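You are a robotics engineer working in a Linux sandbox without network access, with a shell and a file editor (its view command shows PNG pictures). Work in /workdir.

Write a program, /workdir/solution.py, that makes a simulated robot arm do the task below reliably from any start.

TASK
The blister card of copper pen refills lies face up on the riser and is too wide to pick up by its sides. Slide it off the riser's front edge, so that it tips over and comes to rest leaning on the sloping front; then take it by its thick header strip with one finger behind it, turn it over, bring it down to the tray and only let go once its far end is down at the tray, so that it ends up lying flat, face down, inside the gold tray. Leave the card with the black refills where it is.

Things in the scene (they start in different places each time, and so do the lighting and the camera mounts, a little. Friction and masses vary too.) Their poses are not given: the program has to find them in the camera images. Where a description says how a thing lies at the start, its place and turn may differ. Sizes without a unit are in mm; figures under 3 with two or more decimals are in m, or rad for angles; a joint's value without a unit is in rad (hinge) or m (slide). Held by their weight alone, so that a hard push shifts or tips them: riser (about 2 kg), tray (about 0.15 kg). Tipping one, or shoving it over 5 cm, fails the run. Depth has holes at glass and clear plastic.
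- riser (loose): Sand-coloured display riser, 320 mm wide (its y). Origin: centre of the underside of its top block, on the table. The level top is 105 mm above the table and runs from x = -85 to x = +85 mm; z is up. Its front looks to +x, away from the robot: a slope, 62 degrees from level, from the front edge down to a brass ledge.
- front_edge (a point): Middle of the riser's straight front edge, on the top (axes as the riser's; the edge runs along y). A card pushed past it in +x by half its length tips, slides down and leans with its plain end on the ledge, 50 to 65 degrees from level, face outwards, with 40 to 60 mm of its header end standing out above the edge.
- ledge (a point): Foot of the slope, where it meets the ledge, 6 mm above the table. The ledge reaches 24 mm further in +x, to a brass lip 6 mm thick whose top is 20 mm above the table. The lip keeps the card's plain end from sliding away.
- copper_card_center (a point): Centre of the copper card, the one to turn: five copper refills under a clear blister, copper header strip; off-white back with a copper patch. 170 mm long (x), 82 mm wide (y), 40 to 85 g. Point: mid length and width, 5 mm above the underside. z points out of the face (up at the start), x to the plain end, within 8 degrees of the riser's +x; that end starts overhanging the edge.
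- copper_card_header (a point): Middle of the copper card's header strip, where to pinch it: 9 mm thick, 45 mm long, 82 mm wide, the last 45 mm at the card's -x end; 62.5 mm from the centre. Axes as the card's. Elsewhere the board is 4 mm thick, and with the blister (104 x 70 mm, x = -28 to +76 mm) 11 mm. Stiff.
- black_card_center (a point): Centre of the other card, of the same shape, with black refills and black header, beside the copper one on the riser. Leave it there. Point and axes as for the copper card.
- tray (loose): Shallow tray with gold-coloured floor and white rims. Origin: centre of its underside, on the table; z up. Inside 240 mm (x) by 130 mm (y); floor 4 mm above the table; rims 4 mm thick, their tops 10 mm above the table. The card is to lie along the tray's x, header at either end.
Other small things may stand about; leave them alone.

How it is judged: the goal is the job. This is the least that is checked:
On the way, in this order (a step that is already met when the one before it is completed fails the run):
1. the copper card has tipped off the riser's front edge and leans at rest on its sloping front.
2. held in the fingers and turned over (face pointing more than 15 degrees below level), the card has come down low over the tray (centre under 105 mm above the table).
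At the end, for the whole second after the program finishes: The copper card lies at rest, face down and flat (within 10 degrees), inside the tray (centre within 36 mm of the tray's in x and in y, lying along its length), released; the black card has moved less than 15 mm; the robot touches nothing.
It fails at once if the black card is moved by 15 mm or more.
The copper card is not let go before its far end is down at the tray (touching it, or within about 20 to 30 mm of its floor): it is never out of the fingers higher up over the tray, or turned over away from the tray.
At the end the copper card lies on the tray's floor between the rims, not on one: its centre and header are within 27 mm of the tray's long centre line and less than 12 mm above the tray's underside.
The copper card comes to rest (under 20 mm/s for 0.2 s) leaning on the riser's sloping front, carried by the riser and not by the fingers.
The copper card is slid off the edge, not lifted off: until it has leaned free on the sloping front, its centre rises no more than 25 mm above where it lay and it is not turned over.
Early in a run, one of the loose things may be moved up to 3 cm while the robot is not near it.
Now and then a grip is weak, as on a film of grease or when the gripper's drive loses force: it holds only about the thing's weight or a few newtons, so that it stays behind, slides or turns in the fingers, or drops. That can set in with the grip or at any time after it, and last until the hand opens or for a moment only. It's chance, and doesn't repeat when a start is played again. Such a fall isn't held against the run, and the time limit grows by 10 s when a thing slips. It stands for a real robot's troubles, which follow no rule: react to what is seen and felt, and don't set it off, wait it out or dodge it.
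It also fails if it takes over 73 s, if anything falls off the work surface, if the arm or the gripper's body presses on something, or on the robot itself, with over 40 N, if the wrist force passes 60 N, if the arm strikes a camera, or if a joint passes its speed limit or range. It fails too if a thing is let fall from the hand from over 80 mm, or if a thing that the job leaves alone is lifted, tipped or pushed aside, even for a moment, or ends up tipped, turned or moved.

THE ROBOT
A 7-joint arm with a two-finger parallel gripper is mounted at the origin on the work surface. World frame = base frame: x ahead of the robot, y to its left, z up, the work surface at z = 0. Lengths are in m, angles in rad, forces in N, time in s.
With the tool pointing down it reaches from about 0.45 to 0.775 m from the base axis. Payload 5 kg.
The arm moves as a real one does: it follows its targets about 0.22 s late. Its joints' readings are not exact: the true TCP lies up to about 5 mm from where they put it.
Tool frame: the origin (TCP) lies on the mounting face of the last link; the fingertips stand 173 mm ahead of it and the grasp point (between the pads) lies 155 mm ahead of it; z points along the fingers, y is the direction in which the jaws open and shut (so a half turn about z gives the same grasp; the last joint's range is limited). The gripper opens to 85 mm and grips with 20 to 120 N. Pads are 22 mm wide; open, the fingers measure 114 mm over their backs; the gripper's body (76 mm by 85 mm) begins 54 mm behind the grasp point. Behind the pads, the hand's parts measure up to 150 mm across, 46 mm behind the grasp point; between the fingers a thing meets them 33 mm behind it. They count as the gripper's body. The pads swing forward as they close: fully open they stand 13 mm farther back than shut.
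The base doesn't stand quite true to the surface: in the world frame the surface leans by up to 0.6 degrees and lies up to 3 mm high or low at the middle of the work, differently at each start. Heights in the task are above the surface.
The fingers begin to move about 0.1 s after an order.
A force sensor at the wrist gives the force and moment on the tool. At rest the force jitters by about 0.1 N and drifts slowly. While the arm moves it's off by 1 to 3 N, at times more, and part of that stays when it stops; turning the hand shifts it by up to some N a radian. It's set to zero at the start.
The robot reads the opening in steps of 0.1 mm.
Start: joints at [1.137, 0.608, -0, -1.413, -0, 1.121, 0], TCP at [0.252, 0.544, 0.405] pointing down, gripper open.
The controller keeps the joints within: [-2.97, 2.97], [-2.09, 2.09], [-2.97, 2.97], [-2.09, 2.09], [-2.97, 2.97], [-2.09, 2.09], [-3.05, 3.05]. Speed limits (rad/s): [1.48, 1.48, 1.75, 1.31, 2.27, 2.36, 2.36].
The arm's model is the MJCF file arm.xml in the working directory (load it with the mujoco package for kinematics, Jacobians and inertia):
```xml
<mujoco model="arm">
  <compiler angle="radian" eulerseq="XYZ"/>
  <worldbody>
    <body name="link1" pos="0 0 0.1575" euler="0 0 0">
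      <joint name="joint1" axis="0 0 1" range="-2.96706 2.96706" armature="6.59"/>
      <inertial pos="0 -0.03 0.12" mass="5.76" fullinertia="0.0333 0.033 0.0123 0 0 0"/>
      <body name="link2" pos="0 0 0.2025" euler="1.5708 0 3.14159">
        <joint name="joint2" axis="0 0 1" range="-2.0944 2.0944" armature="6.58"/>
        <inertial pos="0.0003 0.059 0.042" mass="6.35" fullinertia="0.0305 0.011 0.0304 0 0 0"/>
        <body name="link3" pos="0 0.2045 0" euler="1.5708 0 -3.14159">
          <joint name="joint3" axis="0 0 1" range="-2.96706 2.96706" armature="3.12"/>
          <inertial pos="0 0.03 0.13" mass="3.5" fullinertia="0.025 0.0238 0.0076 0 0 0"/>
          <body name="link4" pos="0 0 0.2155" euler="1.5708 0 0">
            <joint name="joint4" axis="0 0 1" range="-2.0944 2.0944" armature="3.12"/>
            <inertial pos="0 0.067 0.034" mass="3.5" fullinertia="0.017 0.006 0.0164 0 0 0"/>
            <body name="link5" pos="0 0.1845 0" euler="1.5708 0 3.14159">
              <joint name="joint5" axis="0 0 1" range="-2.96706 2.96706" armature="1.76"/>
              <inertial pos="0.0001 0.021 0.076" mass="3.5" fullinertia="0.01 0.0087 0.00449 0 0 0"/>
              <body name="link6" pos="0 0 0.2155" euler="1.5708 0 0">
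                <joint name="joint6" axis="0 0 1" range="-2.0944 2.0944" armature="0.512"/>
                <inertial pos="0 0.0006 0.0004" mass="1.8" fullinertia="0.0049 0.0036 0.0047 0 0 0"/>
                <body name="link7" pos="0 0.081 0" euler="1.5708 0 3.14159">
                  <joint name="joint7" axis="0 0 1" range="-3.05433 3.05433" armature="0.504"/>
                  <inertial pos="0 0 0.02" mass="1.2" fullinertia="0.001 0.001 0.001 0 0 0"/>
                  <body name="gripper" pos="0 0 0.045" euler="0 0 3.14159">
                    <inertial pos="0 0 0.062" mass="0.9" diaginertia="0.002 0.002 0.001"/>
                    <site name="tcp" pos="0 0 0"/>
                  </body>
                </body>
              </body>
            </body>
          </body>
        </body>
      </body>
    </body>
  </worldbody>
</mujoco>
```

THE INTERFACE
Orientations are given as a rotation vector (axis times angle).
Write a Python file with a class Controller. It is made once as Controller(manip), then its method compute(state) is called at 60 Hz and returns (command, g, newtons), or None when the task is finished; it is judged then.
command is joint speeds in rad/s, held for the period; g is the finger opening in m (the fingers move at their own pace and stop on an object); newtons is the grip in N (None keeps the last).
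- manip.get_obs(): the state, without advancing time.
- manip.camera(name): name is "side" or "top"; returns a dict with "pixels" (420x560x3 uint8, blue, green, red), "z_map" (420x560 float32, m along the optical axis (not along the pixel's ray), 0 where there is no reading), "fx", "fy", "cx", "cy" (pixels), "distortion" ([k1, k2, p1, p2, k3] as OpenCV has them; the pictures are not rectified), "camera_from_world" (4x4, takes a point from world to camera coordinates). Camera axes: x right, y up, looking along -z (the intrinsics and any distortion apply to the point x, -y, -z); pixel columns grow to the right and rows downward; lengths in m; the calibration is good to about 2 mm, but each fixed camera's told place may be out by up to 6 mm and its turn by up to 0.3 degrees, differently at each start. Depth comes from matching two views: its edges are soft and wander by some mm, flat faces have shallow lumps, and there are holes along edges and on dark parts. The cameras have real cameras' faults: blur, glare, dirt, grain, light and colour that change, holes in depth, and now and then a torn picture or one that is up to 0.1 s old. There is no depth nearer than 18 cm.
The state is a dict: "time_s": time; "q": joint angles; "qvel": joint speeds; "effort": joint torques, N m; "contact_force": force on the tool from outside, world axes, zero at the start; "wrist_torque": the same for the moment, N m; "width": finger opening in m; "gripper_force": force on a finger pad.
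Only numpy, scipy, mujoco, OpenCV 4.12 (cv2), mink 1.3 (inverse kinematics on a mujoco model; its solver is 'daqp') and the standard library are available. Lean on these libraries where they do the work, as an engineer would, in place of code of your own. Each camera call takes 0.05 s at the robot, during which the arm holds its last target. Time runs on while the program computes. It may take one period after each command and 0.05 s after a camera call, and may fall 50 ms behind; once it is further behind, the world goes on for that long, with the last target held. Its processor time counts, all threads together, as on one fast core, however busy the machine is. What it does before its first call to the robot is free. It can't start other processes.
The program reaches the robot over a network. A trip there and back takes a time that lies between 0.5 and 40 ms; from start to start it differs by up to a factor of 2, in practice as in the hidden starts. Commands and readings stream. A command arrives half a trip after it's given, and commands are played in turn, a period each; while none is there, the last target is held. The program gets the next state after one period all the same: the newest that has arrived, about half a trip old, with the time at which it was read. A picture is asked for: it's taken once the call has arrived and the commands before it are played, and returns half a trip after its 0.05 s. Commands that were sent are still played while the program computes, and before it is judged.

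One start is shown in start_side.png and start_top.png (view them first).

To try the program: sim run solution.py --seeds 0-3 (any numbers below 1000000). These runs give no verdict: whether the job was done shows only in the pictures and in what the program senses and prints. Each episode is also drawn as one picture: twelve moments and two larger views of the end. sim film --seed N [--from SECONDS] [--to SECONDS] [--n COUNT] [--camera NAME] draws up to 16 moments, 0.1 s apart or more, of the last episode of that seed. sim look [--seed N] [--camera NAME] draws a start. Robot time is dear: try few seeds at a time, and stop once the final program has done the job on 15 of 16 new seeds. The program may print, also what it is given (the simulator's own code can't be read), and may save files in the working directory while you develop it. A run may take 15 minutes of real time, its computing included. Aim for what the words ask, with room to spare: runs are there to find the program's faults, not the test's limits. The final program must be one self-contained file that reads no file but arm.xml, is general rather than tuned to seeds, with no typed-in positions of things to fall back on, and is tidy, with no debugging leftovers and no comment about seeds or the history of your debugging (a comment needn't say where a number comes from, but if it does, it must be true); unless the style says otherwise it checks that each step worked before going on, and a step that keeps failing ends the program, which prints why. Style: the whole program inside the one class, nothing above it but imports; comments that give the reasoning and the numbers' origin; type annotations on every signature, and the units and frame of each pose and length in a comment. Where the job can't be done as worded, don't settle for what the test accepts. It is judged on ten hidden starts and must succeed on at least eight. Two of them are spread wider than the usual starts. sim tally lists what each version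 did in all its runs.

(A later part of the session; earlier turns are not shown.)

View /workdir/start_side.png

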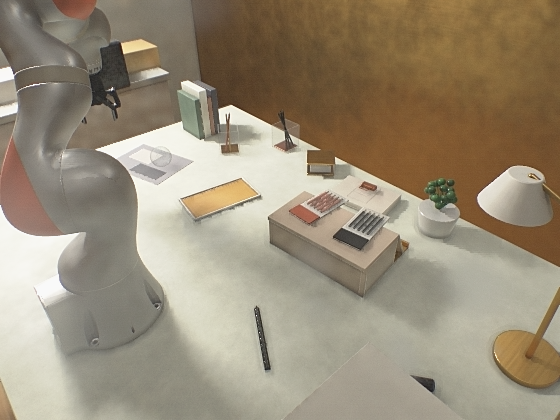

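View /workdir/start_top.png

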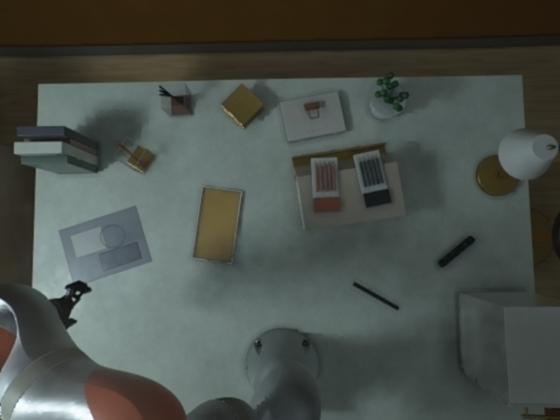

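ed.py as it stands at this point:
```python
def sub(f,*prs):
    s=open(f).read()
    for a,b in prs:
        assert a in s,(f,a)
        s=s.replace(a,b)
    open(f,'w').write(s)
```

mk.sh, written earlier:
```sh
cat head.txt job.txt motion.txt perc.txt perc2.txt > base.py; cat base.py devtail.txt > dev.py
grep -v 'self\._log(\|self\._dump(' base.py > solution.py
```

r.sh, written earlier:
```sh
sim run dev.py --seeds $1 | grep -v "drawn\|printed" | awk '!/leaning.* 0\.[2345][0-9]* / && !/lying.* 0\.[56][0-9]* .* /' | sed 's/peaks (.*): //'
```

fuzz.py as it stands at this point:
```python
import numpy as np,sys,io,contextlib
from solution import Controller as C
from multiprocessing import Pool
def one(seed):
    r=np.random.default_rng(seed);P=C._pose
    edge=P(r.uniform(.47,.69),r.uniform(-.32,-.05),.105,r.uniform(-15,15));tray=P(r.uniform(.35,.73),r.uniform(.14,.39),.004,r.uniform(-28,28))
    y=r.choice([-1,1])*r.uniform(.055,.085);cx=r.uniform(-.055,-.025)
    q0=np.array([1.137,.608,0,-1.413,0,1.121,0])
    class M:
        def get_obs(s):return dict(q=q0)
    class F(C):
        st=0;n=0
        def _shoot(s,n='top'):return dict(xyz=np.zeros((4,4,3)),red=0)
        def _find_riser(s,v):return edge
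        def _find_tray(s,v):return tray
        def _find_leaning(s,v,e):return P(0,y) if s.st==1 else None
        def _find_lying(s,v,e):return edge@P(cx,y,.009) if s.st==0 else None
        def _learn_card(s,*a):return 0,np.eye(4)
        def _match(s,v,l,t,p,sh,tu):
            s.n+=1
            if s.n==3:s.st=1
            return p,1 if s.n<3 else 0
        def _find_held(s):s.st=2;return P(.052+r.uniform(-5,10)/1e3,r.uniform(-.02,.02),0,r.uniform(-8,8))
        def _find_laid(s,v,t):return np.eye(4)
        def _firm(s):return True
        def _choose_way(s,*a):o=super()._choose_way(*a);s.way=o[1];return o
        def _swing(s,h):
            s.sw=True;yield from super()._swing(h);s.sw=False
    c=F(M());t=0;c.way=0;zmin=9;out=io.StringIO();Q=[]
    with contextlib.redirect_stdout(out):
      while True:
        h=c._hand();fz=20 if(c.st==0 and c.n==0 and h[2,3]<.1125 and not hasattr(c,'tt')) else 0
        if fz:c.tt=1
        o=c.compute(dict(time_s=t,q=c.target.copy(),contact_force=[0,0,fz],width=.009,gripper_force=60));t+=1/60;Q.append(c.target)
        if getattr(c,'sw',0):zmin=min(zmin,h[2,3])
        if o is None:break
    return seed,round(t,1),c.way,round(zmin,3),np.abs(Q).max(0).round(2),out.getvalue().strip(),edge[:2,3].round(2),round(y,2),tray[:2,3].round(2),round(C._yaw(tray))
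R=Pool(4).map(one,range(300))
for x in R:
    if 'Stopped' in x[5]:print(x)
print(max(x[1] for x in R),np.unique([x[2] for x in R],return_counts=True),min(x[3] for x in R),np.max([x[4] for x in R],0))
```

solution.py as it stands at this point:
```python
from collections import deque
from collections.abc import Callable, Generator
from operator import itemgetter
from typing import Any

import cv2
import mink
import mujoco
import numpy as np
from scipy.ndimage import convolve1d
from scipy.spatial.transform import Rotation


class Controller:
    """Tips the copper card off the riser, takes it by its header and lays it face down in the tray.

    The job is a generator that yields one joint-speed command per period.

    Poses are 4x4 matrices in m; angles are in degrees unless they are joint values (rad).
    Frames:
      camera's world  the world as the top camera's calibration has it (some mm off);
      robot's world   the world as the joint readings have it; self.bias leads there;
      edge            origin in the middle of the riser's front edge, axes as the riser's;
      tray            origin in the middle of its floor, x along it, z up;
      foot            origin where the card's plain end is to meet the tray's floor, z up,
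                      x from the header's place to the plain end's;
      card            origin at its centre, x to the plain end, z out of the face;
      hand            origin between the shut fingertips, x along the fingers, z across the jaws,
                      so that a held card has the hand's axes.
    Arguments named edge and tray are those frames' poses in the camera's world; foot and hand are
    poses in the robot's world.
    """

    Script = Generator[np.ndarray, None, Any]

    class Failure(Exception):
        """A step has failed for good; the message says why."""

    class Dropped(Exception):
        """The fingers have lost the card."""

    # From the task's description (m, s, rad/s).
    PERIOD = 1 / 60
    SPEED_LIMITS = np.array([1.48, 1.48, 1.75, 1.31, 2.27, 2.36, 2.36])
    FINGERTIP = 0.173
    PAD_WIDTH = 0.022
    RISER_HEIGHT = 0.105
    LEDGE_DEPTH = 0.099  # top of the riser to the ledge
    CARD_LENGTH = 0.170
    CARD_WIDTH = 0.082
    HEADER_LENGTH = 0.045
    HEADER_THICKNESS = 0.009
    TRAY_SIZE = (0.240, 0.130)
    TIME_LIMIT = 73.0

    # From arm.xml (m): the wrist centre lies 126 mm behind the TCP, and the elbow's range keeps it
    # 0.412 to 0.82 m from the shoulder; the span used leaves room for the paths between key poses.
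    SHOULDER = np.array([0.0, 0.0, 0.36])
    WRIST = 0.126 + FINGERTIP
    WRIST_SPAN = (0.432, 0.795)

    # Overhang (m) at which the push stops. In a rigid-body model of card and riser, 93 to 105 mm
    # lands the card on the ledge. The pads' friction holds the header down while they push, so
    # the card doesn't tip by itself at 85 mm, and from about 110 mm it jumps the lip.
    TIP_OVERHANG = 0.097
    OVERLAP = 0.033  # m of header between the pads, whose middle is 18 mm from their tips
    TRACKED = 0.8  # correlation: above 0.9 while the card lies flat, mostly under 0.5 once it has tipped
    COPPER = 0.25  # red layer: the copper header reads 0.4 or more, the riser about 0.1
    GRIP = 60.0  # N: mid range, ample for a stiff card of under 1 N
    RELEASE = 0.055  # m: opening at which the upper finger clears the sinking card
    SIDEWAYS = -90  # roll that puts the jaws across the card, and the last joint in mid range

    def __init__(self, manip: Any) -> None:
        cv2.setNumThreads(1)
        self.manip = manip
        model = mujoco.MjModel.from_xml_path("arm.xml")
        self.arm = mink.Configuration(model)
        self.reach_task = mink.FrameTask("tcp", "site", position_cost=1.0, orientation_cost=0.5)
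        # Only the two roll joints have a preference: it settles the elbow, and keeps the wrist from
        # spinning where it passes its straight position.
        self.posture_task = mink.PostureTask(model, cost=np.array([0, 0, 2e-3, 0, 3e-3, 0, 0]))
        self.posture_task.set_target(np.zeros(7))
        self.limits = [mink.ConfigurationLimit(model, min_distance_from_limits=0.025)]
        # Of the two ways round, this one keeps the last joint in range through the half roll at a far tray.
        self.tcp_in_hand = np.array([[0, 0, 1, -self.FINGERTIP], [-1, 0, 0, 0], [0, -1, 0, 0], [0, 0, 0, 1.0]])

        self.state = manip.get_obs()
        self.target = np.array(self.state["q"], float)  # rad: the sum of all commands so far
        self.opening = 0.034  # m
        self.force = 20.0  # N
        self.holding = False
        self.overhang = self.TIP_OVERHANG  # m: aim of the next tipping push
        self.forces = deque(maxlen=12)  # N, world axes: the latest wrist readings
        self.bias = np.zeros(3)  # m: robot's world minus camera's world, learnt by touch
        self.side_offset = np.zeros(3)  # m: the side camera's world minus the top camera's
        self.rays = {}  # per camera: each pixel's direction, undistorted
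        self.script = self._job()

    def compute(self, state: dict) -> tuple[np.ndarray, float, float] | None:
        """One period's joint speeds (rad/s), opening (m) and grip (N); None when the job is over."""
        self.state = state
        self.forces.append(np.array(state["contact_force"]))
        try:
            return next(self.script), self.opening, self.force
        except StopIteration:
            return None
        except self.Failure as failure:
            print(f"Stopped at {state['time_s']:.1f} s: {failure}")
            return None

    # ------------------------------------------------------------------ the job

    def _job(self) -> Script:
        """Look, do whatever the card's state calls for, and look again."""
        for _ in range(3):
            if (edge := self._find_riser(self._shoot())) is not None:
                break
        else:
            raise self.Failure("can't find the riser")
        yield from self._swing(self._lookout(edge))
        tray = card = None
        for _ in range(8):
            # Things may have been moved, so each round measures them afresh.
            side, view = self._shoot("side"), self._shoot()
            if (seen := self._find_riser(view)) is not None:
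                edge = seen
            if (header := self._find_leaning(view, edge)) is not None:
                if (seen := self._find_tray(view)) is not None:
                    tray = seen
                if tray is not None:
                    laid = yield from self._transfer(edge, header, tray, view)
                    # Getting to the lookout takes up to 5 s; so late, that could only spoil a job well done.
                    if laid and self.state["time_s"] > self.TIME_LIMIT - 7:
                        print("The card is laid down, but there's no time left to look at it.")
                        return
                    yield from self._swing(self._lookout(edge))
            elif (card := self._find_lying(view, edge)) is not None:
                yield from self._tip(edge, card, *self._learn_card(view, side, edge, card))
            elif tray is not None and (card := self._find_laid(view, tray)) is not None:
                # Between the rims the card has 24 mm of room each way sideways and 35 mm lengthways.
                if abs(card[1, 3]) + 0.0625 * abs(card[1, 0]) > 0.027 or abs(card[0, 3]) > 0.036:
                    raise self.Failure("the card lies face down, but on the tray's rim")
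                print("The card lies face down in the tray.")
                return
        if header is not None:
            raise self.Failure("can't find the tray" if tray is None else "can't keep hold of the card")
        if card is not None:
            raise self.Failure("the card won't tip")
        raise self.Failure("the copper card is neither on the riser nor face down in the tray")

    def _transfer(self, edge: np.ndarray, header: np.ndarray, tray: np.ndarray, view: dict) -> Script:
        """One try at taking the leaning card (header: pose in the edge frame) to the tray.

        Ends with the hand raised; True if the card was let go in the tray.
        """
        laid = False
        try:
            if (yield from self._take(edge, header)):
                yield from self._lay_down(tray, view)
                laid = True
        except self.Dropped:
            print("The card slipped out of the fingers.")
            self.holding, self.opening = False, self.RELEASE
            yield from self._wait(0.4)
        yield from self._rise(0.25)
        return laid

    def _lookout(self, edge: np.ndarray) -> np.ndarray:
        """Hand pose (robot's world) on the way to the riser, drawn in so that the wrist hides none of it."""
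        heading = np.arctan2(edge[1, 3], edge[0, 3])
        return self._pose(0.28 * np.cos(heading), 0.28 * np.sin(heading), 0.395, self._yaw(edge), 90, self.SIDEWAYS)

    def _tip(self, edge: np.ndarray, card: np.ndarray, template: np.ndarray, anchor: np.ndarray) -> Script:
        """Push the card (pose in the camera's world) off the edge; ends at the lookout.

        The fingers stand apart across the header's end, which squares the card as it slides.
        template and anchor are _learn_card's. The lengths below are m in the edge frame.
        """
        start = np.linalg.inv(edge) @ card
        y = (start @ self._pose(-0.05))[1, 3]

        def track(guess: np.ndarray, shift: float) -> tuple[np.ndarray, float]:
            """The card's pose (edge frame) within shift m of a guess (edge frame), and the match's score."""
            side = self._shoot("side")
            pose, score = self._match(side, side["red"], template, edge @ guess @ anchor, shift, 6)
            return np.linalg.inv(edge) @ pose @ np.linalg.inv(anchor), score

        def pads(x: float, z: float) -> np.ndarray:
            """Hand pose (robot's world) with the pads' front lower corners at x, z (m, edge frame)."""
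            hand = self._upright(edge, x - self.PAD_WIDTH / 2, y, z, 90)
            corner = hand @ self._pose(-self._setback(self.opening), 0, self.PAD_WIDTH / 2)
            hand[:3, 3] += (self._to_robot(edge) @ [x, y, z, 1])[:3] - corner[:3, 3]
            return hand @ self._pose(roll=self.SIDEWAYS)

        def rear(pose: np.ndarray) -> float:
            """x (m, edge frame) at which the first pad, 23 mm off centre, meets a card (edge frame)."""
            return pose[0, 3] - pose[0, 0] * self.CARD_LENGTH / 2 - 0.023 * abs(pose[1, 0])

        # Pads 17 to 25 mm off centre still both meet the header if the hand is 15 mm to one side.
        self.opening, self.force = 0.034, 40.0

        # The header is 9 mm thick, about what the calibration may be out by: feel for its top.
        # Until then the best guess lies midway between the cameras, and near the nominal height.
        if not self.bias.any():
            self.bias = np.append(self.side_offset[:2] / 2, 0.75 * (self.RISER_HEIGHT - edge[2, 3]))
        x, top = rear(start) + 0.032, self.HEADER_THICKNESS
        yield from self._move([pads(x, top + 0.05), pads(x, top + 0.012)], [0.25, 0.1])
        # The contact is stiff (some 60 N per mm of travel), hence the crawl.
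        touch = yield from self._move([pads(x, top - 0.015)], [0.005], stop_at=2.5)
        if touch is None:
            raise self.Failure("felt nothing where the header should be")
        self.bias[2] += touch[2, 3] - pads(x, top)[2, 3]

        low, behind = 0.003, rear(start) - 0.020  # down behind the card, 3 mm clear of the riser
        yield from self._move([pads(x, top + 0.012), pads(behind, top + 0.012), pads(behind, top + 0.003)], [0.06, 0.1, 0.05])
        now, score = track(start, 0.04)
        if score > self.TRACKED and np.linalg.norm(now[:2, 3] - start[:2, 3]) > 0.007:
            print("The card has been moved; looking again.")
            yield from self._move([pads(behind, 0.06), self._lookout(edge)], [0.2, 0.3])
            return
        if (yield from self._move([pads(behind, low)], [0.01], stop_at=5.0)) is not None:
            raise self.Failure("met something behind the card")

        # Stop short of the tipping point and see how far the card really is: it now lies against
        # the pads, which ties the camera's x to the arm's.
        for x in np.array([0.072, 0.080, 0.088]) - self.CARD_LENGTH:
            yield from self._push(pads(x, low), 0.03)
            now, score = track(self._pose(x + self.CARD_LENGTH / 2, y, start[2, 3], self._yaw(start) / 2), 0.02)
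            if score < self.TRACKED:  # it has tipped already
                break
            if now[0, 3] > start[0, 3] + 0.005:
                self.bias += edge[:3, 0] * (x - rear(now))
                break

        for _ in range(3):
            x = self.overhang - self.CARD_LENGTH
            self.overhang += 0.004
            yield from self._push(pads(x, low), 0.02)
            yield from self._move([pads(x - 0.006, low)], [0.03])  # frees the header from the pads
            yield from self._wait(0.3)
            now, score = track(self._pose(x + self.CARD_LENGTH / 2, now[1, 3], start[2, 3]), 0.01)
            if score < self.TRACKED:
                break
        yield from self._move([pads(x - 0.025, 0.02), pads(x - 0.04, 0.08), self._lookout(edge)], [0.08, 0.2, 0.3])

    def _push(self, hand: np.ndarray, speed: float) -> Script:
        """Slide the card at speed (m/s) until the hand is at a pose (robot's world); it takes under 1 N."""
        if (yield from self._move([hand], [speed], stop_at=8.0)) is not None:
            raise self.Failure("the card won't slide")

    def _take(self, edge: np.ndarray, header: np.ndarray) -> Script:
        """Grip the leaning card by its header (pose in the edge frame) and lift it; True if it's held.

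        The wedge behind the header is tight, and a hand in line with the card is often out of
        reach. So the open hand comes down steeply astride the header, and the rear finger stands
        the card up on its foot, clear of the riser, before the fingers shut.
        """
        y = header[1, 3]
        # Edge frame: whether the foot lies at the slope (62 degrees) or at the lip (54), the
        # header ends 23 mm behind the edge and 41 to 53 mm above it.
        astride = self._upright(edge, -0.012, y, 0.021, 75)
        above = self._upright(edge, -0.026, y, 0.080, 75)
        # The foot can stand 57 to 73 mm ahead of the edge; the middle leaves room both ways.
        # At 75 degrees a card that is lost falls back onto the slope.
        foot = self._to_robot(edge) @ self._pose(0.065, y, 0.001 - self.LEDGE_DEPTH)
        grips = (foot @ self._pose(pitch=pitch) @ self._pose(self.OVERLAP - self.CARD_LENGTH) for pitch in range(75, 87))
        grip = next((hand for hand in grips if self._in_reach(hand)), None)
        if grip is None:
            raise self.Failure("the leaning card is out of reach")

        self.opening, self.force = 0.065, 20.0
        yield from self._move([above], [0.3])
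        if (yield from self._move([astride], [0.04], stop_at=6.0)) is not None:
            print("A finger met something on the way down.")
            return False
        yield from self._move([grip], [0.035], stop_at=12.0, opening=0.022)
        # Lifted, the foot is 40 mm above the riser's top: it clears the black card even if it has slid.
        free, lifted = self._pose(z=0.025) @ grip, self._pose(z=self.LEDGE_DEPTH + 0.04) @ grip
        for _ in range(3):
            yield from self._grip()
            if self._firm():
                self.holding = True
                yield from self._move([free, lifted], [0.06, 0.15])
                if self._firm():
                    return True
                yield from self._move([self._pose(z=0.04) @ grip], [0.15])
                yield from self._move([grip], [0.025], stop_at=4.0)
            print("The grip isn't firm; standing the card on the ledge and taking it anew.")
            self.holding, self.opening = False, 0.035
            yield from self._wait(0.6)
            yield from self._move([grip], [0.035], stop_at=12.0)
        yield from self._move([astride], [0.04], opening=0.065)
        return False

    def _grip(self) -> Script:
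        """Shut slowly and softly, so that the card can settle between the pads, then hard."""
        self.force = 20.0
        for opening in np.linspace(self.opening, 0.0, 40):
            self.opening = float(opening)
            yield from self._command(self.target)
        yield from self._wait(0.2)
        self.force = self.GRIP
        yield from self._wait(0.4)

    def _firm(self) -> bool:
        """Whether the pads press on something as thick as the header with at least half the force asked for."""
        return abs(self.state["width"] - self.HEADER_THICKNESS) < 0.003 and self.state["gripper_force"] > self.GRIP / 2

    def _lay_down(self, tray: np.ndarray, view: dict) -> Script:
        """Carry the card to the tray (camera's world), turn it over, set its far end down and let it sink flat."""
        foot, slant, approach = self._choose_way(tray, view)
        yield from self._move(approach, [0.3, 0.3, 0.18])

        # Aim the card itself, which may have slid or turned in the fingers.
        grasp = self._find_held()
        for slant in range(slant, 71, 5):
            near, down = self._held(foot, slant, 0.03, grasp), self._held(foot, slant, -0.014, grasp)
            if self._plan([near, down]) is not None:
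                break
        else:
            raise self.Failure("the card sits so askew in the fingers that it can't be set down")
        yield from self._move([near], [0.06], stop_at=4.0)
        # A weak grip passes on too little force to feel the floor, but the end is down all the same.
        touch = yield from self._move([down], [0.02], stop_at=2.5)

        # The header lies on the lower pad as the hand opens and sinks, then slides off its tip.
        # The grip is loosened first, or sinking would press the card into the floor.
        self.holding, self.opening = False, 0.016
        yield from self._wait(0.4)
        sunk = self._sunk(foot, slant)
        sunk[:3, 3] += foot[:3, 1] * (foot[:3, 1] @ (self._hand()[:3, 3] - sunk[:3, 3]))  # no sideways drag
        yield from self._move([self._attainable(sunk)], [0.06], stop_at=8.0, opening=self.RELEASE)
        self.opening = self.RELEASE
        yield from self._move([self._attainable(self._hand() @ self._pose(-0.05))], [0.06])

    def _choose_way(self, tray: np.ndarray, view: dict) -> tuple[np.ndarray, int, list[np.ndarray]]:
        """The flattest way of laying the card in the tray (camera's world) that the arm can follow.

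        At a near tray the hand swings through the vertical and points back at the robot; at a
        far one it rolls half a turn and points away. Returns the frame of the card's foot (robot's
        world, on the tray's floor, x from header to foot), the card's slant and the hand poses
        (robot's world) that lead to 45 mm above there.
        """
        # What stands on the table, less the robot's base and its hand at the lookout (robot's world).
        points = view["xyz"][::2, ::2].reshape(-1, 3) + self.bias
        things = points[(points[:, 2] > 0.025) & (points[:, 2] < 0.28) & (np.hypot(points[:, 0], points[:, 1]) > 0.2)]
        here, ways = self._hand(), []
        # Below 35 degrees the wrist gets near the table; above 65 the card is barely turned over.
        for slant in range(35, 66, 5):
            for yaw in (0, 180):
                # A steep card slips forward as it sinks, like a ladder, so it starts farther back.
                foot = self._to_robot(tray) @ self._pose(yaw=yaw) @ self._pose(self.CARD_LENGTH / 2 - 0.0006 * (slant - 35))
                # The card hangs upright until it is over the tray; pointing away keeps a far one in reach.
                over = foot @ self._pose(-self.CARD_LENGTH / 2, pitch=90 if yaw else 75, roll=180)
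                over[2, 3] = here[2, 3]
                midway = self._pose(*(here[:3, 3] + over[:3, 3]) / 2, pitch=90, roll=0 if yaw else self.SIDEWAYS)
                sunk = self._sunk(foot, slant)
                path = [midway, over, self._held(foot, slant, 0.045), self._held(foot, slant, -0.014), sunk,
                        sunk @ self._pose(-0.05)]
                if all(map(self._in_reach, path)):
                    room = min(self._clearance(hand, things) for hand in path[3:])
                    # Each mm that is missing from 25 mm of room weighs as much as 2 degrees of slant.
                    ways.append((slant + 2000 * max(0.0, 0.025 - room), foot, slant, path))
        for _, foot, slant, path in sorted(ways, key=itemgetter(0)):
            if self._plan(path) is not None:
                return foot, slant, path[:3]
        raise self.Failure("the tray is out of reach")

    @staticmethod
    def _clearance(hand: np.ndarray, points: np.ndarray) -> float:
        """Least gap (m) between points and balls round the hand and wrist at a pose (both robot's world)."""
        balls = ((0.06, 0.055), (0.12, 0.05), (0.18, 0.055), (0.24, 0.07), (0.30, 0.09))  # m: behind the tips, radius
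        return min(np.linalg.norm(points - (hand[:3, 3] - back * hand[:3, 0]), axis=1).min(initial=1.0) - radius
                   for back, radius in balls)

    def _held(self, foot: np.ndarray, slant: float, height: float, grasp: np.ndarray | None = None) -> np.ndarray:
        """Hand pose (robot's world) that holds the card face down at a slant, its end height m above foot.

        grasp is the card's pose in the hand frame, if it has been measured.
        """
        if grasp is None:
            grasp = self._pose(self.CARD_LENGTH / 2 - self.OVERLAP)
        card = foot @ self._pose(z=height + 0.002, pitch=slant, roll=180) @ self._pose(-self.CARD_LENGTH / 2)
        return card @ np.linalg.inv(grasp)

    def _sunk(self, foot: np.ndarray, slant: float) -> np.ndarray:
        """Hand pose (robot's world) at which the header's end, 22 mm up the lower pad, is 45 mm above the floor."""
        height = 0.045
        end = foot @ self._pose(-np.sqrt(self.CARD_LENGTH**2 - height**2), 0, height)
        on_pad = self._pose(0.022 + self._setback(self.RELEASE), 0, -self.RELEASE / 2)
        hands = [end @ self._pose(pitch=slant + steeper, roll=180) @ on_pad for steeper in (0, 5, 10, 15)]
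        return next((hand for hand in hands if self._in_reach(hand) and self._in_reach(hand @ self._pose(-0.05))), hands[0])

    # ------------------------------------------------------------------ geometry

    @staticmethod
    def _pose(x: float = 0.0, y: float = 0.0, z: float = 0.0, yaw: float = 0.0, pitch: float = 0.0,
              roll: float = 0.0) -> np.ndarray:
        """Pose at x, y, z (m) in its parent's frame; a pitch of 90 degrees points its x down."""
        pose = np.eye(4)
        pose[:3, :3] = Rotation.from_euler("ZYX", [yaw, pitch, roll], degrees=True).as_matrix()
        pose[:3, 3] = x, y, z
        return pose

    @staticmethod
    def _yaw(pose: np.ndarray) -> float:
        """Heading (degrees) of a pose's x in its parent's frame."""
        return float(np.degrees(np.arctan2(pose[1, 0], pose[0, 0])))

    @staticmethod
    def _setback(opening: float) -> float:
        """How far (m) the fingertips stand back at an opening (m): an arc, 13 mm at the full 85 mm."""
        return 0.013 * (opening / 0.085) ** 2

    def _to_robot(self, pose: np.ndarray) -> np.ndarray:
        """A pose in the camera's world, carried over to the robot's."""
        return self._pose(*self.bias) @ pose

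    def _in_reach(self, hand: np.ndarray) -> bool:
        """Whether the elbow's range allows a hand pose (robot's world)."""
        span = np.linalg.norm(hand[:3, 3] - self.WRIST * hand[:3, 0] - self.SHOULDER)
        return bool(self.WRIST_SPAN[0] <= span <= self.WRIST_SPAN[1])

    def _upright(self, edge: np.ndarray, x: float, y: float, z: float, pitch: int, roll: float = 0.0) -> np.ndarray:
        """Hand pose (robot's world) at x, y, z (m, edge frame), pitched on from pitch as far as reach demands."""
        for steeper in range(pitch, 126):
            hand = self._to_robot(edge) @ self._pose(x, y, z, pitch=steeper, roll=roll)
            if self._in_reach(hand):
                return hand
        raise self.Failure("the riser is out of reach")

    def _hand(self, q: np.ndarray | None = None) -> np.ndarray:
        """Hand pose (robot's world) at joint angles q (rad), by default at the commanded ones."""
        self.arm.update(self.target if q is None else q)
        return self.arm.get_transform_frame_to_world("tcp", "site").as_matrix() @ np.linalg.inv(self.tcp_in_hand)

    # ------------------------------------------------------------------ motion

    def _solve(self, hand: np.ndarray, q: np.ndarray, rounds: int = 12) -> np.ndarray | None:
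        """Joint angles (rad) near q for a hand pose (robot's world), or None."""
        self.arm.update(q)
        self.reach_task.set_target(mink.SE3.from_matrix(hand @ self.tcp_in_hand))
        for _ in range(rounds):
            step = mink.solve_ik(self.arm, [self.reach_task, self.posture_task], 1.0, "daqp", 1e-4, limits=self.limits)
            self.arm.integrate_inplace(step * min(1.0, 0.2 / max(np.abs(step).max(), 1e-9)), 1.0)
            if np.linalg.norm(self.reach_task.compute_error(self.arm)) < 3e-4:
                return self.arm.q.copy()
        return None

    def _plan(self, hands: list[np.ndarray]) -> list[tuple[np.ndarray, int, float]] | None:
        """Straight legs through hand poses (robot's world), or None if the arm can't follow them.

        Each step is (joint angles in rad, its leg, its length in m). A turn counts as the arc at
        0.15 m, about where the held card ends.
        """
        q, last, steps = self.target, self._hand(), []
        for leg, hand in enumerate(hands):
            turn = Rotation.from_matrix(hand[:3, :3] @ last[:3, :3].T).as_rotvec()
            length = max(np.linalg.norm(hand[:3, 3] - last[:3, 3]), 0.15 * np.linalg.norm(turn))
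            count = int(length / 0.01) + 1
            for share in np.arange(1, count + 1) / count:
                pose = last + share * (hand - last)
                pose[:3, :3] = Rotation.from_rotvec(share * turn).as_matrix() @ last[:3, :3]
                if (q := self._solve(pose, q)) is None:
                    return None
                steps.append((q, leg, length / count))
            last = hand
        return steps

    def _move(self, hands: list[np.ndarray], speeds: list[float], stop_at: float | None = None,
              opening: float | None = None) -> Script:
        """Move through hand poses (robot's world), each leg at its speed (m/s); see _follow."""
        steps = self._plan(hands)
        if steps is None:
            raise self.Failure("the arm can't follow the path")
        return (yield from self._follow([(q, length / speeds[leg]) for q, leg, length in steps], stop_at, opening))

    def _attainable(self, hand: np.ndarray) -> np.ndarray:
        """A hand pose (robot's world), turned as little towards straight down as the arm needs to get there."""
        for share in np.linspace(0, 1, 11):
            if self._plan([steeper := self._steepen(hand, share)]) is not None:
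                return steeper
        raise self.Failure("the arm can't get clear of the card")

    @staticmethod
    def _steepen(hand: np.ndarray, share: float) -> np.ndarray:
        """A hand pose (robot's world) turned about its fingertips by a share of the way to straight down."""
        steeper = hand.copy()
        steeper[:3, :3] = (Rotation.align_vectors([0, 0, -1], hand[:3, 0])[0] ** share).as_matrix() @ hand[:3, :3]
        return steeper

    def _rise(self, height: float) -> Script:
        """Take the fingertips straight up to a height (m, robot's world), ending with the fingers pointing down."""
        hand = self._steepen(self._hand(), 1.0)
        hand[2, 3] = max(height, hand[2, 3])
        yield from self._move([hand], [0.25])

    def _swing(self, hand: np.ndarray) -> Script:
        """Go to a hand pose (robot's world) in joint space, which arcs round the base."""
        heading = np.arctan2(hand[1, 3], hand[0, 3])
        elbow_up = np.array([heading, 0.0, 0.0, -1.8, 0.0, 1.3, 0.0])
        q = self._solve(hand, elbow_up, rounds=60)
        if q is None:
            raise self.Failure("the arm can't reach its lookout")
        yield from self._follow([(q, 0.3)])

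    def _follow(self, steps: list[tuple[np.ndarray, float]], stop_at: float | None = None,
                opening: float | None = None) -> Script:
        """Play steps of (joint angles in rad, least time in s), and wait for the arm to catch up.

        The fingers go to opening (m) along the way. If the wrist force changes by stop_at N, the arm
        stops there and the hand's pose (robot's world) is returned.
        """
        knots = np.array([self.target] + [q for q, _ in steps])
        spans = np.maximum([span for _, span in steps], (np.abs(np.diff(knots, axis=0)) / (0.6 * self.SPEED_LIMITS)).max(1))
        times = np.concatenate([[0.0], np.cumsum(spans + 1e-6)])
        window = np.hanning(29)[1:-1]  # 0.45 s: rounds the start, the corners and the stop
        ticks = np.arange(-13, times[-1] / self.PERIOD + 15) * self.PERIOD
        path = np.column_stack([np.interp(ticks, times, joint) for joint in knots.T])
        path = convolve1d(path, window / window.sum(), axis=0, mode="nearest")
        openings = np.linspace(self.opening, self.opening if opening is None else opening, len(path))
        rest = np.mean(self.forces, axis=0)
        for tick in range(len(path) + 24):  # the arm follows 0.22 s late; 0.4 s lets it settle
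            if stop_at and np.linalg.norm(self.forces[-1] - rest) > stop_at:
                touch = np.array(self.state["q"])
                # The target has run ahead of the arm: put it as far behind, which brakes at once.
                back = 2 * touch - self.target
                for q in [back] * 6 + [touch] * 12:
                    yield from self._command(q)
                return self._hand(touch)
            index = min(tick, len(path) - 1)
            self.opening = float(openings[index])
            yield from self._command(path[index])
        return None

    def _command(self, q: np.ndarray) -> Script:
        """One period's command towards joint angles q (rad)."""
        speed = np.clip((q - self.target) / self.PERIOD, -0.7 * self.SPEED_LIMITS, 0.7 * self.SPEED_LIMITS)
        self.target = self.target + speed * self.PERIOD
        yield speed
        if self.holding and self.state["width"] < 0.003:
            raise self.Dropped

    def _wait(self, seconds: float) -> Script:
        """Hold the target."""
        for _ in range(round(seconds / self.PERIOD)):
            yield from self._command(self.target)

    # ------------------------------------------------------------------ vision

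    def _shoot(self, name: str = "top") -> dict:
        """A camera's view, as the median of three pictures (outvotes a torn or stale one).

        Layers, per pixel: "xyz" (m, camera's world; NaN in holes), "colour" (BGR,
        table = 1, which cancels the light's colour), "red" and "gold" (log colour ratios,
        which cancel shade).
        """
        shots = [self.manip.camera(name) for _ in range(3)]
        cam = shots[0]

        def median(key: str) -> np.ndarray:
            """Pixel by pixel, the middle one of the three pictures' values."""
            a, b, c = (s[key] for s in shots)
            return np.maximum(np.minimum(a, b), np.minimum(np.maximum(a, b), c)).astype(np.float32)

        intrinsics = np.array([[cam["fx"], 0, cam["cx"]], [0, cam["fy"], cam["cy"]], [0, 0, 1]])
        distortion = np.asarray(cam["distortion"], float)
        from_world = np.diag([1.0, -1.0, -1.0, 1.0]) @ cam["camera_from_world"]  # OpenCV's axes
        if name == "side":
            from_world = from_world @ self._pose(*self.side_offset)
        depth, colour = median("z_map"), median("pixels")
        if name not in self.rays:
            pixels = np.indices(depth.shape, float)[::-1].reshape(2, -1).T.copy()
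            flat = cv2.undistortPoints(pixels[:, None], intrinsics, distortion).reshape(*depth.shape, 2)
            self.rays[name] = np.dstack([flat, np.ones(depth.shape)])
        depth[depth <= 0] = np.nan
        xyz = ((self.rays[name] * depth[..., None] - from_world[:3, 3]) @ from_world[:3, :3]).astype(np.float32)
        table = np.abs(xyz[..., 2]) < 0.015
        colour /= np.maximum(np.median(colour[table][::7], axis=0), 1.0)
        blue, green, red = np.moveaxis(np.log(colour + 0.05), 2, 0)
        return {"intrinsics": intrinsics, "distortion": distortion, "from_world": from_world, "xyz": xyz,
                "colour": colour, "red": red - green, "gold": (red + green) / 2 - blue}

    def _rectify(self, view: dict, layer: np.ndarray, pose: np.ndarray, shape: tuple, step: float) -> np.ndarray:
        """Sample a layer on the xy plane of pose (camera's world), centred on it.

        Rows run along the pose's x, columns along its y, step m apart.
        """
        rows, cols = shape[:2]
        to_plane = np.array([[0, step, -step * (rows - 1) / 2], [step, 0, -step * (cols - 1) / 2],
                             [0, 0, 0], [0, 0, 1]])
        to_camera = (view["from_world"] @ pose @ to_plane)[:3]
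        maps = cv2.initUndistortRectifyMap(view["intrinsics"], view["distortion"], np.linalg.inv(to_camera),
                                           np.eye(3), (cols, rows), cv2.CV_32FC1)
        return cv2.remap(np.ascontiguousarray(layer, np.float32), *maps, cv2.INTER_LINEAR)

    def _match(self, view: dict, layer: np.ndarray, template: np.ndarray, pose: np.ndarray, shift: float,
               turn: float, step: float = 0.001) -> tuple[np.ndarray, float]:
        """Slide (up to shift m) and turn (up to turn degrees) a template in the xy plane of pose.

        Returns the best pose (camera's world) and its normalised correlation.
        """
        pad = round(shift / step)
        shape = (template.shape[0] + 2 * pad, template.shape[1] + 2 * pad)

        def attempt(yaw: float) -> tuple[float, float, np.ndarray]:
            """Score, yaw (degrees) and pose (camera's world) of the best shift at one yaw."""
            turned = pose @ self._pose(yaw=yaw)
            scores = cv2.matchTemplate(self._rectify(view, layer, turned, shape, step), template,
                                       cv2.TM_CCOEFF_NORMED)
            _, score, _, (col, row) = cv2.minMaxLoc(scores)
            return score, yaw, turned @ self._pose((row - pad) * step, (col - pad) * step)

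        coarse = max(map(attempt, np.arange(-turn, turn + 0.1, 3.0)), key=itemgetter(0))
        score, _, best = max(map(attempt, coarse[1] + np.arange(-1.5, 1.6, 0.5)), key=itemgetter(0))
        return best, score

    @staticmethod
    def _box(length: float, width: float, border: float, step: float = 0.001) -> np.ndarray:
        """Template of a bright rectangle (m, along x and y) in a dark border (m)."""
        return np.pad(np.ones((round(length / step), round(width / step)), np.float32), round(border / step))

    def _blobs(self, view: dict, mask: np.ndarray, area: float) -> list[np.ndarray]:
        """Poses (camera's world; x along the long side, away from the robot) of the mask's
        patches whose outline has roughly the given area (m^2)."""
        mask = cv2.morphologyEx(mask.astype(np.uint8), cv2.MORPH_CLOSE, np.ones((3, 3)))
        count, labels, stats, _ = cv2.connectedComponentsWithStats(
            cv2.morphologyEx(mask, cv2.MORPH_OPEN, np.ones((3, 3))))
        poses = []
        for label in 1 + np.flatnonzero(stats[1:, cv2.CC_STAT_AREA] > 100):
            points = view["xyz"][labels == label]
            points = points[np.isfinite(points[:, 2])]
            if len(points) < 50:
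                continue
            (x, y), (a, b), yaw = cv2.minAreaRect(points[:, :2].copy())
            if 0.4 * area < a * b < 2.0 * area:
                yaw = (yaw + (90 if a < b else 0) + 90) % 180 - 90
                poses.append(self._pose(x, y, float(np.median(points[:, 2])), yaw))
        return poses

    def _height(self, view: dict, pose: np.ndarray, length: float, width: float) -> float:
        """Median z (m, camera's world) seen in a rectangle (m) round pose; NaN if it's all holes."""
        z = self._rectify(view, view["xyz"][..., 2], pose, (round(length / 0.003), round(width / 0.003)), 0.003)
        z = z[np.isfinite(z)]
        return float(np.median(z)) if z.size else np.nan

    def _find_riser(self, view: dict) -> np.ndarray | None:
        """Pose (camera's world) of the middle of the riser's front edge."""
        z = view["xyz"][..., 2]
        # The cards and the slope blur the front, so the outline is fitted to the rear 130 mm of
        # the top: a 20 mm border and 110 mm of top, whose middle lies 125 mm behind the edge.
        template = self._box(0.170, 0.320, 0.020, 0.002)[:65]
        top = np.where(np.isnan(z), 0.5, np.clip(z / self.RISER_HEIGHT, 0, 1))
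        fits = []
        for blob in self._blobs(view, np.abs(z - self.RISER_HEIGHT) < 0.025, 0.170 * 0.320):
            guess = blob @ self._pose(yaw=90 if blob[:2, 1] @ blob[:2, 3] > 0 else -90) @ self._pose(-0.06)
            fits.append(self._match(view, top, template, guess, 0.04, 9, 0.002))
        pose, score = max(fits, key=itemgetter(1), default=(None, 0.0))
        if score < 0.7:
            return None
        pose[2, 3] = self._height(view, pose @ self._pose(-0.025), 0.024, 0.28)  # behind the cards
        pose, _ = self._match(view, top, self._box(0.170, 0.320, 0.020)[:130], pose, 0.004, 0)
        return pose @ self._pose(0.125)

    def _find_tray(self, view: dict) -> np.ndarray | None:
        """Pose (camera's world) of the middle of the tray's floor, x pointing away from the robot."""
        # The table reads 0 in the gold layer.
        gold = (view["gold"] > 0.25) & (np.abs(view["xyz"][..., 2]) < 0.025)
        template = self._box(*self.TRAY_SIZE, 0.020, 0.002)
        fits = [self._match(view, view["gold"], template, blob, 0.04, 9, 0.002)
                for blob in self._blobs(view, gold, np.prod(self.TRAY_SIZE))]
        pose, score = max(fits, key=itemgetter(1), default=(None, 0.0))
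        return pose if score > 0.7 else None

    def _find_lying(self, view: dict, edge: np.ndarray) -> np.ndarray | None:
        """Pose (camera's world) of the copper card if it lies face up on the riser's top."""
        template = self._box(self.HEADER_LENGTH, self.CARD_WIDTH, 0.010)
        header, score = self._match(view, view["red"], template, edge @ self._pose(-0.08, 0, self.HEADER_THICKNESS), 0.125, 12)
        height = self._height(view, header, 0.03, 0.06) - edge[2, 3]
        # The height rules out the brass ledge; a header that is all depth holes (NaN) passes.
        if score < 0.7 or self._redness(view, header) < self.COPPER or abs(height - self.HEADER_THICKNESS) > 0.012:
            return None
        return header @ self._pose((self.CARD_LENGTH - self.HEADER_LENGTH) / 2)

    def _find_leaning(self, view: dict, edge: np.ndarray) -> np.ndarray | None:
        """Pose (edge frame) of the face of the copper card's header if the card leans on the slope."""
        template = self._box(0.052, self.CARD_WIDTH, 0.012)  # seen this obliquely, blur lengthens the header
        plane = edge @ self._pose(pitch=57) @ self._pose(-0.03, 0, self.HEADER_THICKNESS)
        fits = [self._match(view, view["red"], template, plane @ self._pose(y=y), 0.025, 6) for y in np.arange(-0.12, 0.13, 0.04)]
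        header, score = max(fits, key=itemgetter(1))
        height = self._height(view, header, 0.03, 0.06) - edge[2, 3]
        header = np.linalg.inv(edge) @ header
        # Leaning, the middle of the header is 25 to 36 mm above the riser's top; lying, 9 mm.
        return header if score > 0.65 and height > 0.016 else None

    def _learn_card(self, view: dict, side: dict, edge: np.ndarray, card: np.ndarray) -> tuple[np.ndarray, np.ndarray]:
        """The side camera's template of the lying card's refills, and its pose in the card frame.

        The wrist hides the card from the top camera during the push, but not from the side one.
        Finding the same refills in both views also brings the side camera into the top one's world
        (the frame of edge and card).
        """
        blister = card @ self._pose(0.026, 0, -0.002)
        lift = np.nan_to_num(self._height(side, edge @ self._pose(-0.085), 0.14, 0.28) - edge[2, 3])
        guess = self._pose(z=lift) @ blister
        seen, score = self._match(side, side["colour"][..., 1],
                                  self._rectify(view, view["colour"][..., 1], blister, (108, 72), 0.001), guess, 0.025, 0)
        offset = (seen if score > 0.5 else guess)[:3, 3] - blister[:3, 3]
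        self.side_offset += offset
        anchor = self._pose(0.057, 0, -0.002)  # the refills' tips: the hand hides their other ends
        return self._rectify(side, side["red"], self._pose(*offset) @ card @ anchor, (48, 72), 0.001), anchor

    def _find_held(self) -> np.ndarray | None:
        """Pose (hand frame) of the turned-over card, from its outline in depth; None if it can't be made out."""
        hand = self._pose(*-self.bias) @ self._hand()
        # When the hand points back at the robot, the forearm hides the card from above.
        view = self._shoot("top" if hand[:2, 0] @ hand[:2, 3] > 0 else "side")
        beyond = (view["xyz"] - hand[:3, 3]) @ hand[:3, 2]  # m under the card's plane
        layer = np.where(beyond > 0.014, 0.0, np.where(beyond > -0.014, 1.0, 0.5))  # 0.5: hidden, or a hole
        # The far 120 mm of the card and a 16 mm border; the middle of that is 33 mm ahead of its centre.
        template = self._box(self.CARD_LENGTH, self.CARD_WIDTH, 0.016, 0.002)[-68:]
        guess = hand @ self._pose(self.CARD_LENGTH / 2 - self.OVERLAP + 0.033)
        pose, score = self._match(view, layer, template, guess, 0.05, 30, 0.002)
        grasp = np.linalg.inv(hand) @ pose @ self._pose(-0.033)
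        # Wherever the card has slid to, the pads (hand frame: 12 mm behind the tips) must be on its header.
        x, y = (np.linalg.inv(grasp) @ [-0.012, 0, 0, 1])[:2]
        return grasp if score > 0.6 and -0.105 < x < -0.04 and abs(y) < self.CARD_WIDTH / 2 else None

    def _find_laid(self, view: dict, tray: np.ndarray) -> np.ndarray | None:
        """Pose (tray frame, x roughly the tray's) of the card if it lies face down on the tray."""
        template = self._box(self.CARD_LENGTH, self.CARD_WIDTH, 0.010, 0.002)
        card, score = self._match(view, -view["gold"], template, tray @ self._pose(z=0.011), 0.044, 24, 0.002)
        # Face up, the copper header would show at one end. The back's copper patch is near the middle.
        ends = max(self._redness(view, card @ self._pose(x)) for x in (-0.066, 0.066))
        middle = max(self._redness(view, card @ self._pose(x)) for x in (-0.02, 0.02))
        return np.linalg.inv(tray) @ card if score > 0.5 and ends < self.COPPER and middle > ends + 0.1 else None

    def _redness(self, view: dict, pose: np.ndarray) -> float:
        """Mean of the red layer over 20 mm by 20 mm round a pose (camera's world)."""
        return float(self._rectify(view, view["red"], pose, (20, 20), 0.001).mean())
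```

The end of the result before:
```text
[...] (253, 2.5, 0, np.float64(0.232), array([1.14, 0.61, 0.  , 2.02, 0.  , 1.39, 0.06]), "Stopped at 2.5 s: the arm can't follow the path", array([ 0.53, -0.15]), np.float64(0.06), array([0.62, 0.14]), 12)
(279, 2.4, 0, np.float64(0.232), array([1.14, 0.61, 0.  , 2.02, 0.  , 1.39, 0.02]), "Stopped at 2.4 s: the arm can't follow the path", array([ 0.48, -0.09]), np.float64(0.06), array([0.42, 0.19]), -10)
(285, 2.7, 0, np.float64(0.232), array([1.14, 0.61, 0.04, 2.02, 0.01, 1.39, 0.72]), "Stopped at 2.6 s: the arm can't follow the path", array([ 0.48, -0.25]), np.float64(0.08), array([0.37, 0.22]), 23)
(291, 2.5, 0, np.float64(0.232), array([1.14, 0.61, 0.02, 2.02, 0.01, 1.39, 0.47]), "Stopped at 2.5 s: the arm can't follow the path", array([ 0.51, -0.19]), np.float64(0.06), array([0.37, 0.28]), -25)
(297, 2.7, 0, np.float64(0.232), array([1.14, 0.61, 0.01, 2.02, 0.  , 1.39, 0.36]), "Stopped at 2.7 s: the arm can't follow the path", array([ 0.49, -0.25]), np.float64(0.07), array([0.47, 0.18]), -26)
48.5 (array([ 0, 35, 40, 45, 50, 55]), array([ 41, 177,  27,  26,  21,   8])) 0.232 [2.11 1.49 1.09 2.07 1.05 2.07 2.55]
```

```bash
cd /workdir; python - <<'E'
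from ed import sub
sub('job.txt',
("        yield from self._move([pads(x, top + 0.05), pads(x, top + 0.012)], [0.25, 0.1])\n","        yield from self._swing(pads(x, top + 0.04))\n        yield from self._move([pads(x, top + 0.012)], [0.08])\n"),
("            yield from self._move([pads(behind, 0.06), self._lookout(edge)], [0.2, 0.3])\n","            yield from self._move([pads(behind, 0.05)], [0.15])\n            yield from self._swing(self._lookout(edge))\n"),
("        yield from self._move([pads(x - 0.025, 0.02), pads(x - 0.04, 0.08), self._lookout(edge)], [0.08, 0.2, 0.3])\n","        yield from self._move([pads(x - 0.02, 0.02), pads(x - 0.03, 0.05)], [0.1, 0.15])\n        yield from self._swing(self._lookout(edge))\n"),
("        yield from self._move([above], [0.3])\n","        yield from self._swing(above)\n"))
sub('motion.txt',("in joint space, which arcs round the base.","in joint space; a straight line might pass too close to the shoulder."),
("the arm can't reach its lookout","the arm can't reach round to the riser"),
("back = 2 * touch - self.target","back = np.clip(2 * touch - self.target, -self.joint_range, self.joint_range)"))
sub('head.txt',("        self.limits = [mink.ConfigurationLimit(model, min_distance_from_limits=0.025)]\n","        self.limits = [mink.ConfigurationLimit(model, min_distance_from_limits=0.025)]\n        self.joint_range = model.jnt_range[:, 1] - 0.025  # rad, the same either way\n"))
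sub('fuzz.py',("s.sw=True;","s.z0=min(h[2,3],s._hand()[2,3]);s.sw=True;"),("zmin=min(zmin,h[2,3])","zmin=min(zmin,h[2,3]-c.z0)"),("range(300)","range(600)"))
E
sh mk.sh; OMP_NUM_THREADS=1 python fuzz.py
```

```text
(520, 42.2, 35, np.float64(-0.0), array([2.  , 1.26, 0.96, 2.05, 1.02, 1.39, 1.45]), "Stopped at 42.2 s: the arm can't follow the path", array([ 0.53, -0.21]), np.float64(0.06), array([0.46, 0.33]), -14)
48.9 (array([35, 40, 45, 50, 55]), array([404,  59,  57,  54,  26])) -0.0 [2.12 1.49 1.09 2.07 1.08 2.07 2.6 ]
```

```bash
cd /workdir; python - <<'E'
from ed import sub
sub('motion.txt',("        yield from self._move([hand], [0.25])\n","        # Next to the wrist's straight position there may be no straight way up.\n        yield from self._swing(hand) if self._plan([hand]) is None else self._move([hand], [0.25])\n"),
("the arm can't reach round to the riser","the arm can't reach its next pose"))
E
sh mk.sh; OMP_NUM_THREADS=1 python fuzz.py
cp dev.py inj.py; cat >> inj.py <<'E'
_D=Controller
class Controller(_D):
    nf=0;done=False;mode=None
    def _firm(s):
        s.nf+=1
        if s.mode==0 and s.nf==2: return False
        return super()._firm()
    def _learn_card(s,v,sd,e,c):
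        s.mode=int((np.linalg.inv(e)@c)[1,3]>0);print('mode',s.mode);return super()._learn_card(v,sd,e,c)
    def compute(s,st):
        if s.mode==1 and s.holding and not s.done and s._hand(st['q'])[2,3]>.20:
            s.done=True;s.t1=st['time_s']
        r=super().compute(st)
        if r is not None and s.done and st['time_s']-s.t1<.45: r=(r[0],.016,r[2])
        return r
E
sed 's/dev.py/inj.py/' r.sh > ri.sh; sh ri.sh 3,15
```

```text
48.9 (array([35, 40, 45, 50, 55]), array([404,  59,  57,  54,  26])) -0.045 [2.12 1.49 1.09 2.07 1.08 2.07 2.6 ]
seed 3: ran (58.48 s, 0.37 s of it while the program computed)
  {'wrist_N': 10.89, 'joint_speed': 0.6}
    tag 97f7a4
    2.5 edge [609.9, -145.0, 105.5, 1.3]
    2.5 lying [-94.9, -74.1, 9.0, -4.5] 0.8835 0.0104 0.5217
    mode 0
    2.5 side [0.0003, 0.006, -0.0063] 0.8769
    9.3 dz -0.0003
    11.1 track0 [-32.5, -78.5, 9.0, -5.0] 0.9878 [-32.5, -79.0, 9.0, -4.5]
    15.3 track1 [-15.1, -75.1, 9.0, 0.8] 0.9681
    15.3 bias [0.0025, 0.003, -0.0007]
    19.1 track2 [1.3, -76.2, 9.0, -7.5] 0.1813
    22.4 edge [610.0, -145.1, 105.3, 1.3]
    22.4 leaning [-8.8, -71.0, 30.1, -0.0] 0.854 0.0269
    22.4 tray [537.4, 306.1, 5.1, -8.5]
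    30.4 grip 0.0082 58.4626
    The grip isn't firm; standing the card on the ledge and taking it anew.
    39.1 grip 0.0081 64.5208
    41.2 way [624.0, 296.5, 4.3, -8.5] 35
    45.4 held [56.2, -5.0, 0.0, 2.0] 0.9478
    49.1 touch -0.0038
    50.9 sunk 0.055
    56.8 edge [610.1, -145.9, 105.8, 1.0]
    56.8 laid [-1.9, -4.1, 11.0, 1.5] 0.8251 -0.015 0.2375
    The card lies face down in the tray.
seed 15: ran (67.84 s, 1.11 s of it while the program computed)
  {'wrist_N': 9.94, 'joint_speed': 0.6}
    tag 7d4c6f
    2.7 edge [554.1, -153.9, 100.5, -8.0]
    2.7 lying [-98.6, 69.7, 9.0, -2.0] 0.8931 0.0099 0.5184
    mode 1
    2.7 side [0.0018, -0.0013, -0.0025] 0.8319
    9.1 dz 0.0006
    10.9 track0 [-36.1, 67.5, 9.0, -2.0] 0.9966 [-36.1, 67.5, 9.0, -2.0]
    15.1 track1 [-18.9, 72.4, 9.0, -1.0] 0.9775
    15.1 bias [0.0072, -0.0016, 0.0039]
    19.1 track2 [3.9, 91.0, 9.0, -7.5] 0.0474
    22.2 edge [555.0, -152.9, 100.5, -7.6]
    22.2 leaning [-8.7, 69.0, 29.9, 1.8] 0.8706 0.0273
    22.2 tray [564.5, 326.1, 3.5, -4.7]
    30.4 grip 0.0081 64.3327
    31.6 WEAK 0.0 0.0094
    The card slipped out of the fingers.
    32.2 DROP [600.5, -90.0, 277.8, -7.6]
    35.9 edge [554.3, -153.6, 100.5, -7.8]
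    35.9 leaning [-10.4, 14.7, 32.5, 13.6] 0.7629 0.0328
    35.9 tray [564.4, 326.2, 3.7, -4.5]
    43.9 grip 0.009 3.8987
    The grip isn't firm; standing the card on the ledge and taking it anew.
    46.7 grip 0.0068 58.1143
    48.7 way [656.3, 318.0, 7.6, -4.5] 35
    52.8 held [74.7, 47.7, 0.0, 1.5] 0.8515
    56.5 touch -0.0051
    58.3 sunk 0.055
    64.3 edge [554.2, -153.7, 100.5, -7.9]
    64.3 laid [15.9, -43.8, 11.0, -11.0] 0.4713 0.0077 0.3409
    64.3 edge [555.2, -154.2, 100.5, -8.1]
    64.3 laid [15.9, -43.8, 11.0, -11.0] 0.4718 0.0064 0.3428
    64.3 edge [554.2, -152.9, 100.8, -7.5]
    64.3 laid [15.9, -43.8, 11.0, -11.0] 0.472 0.0071 0.3428
    64.3 edge [555.0, -154.5, 100.7, -8.3]
    64.3 laid [15.9, -43.8, 11.0, -11.0] 0.4711 0.0058 0.3419
    64.3 edge [554.5, -153.4, 100.8, -7.7]
    64.3 laid [15.9, -43.8, 11.0, -11.0] 0.4716 0.0068 0.3416
    Stopped at 64.3 s: the copper card is neither on the riser nor face down in the tray
2 run
```

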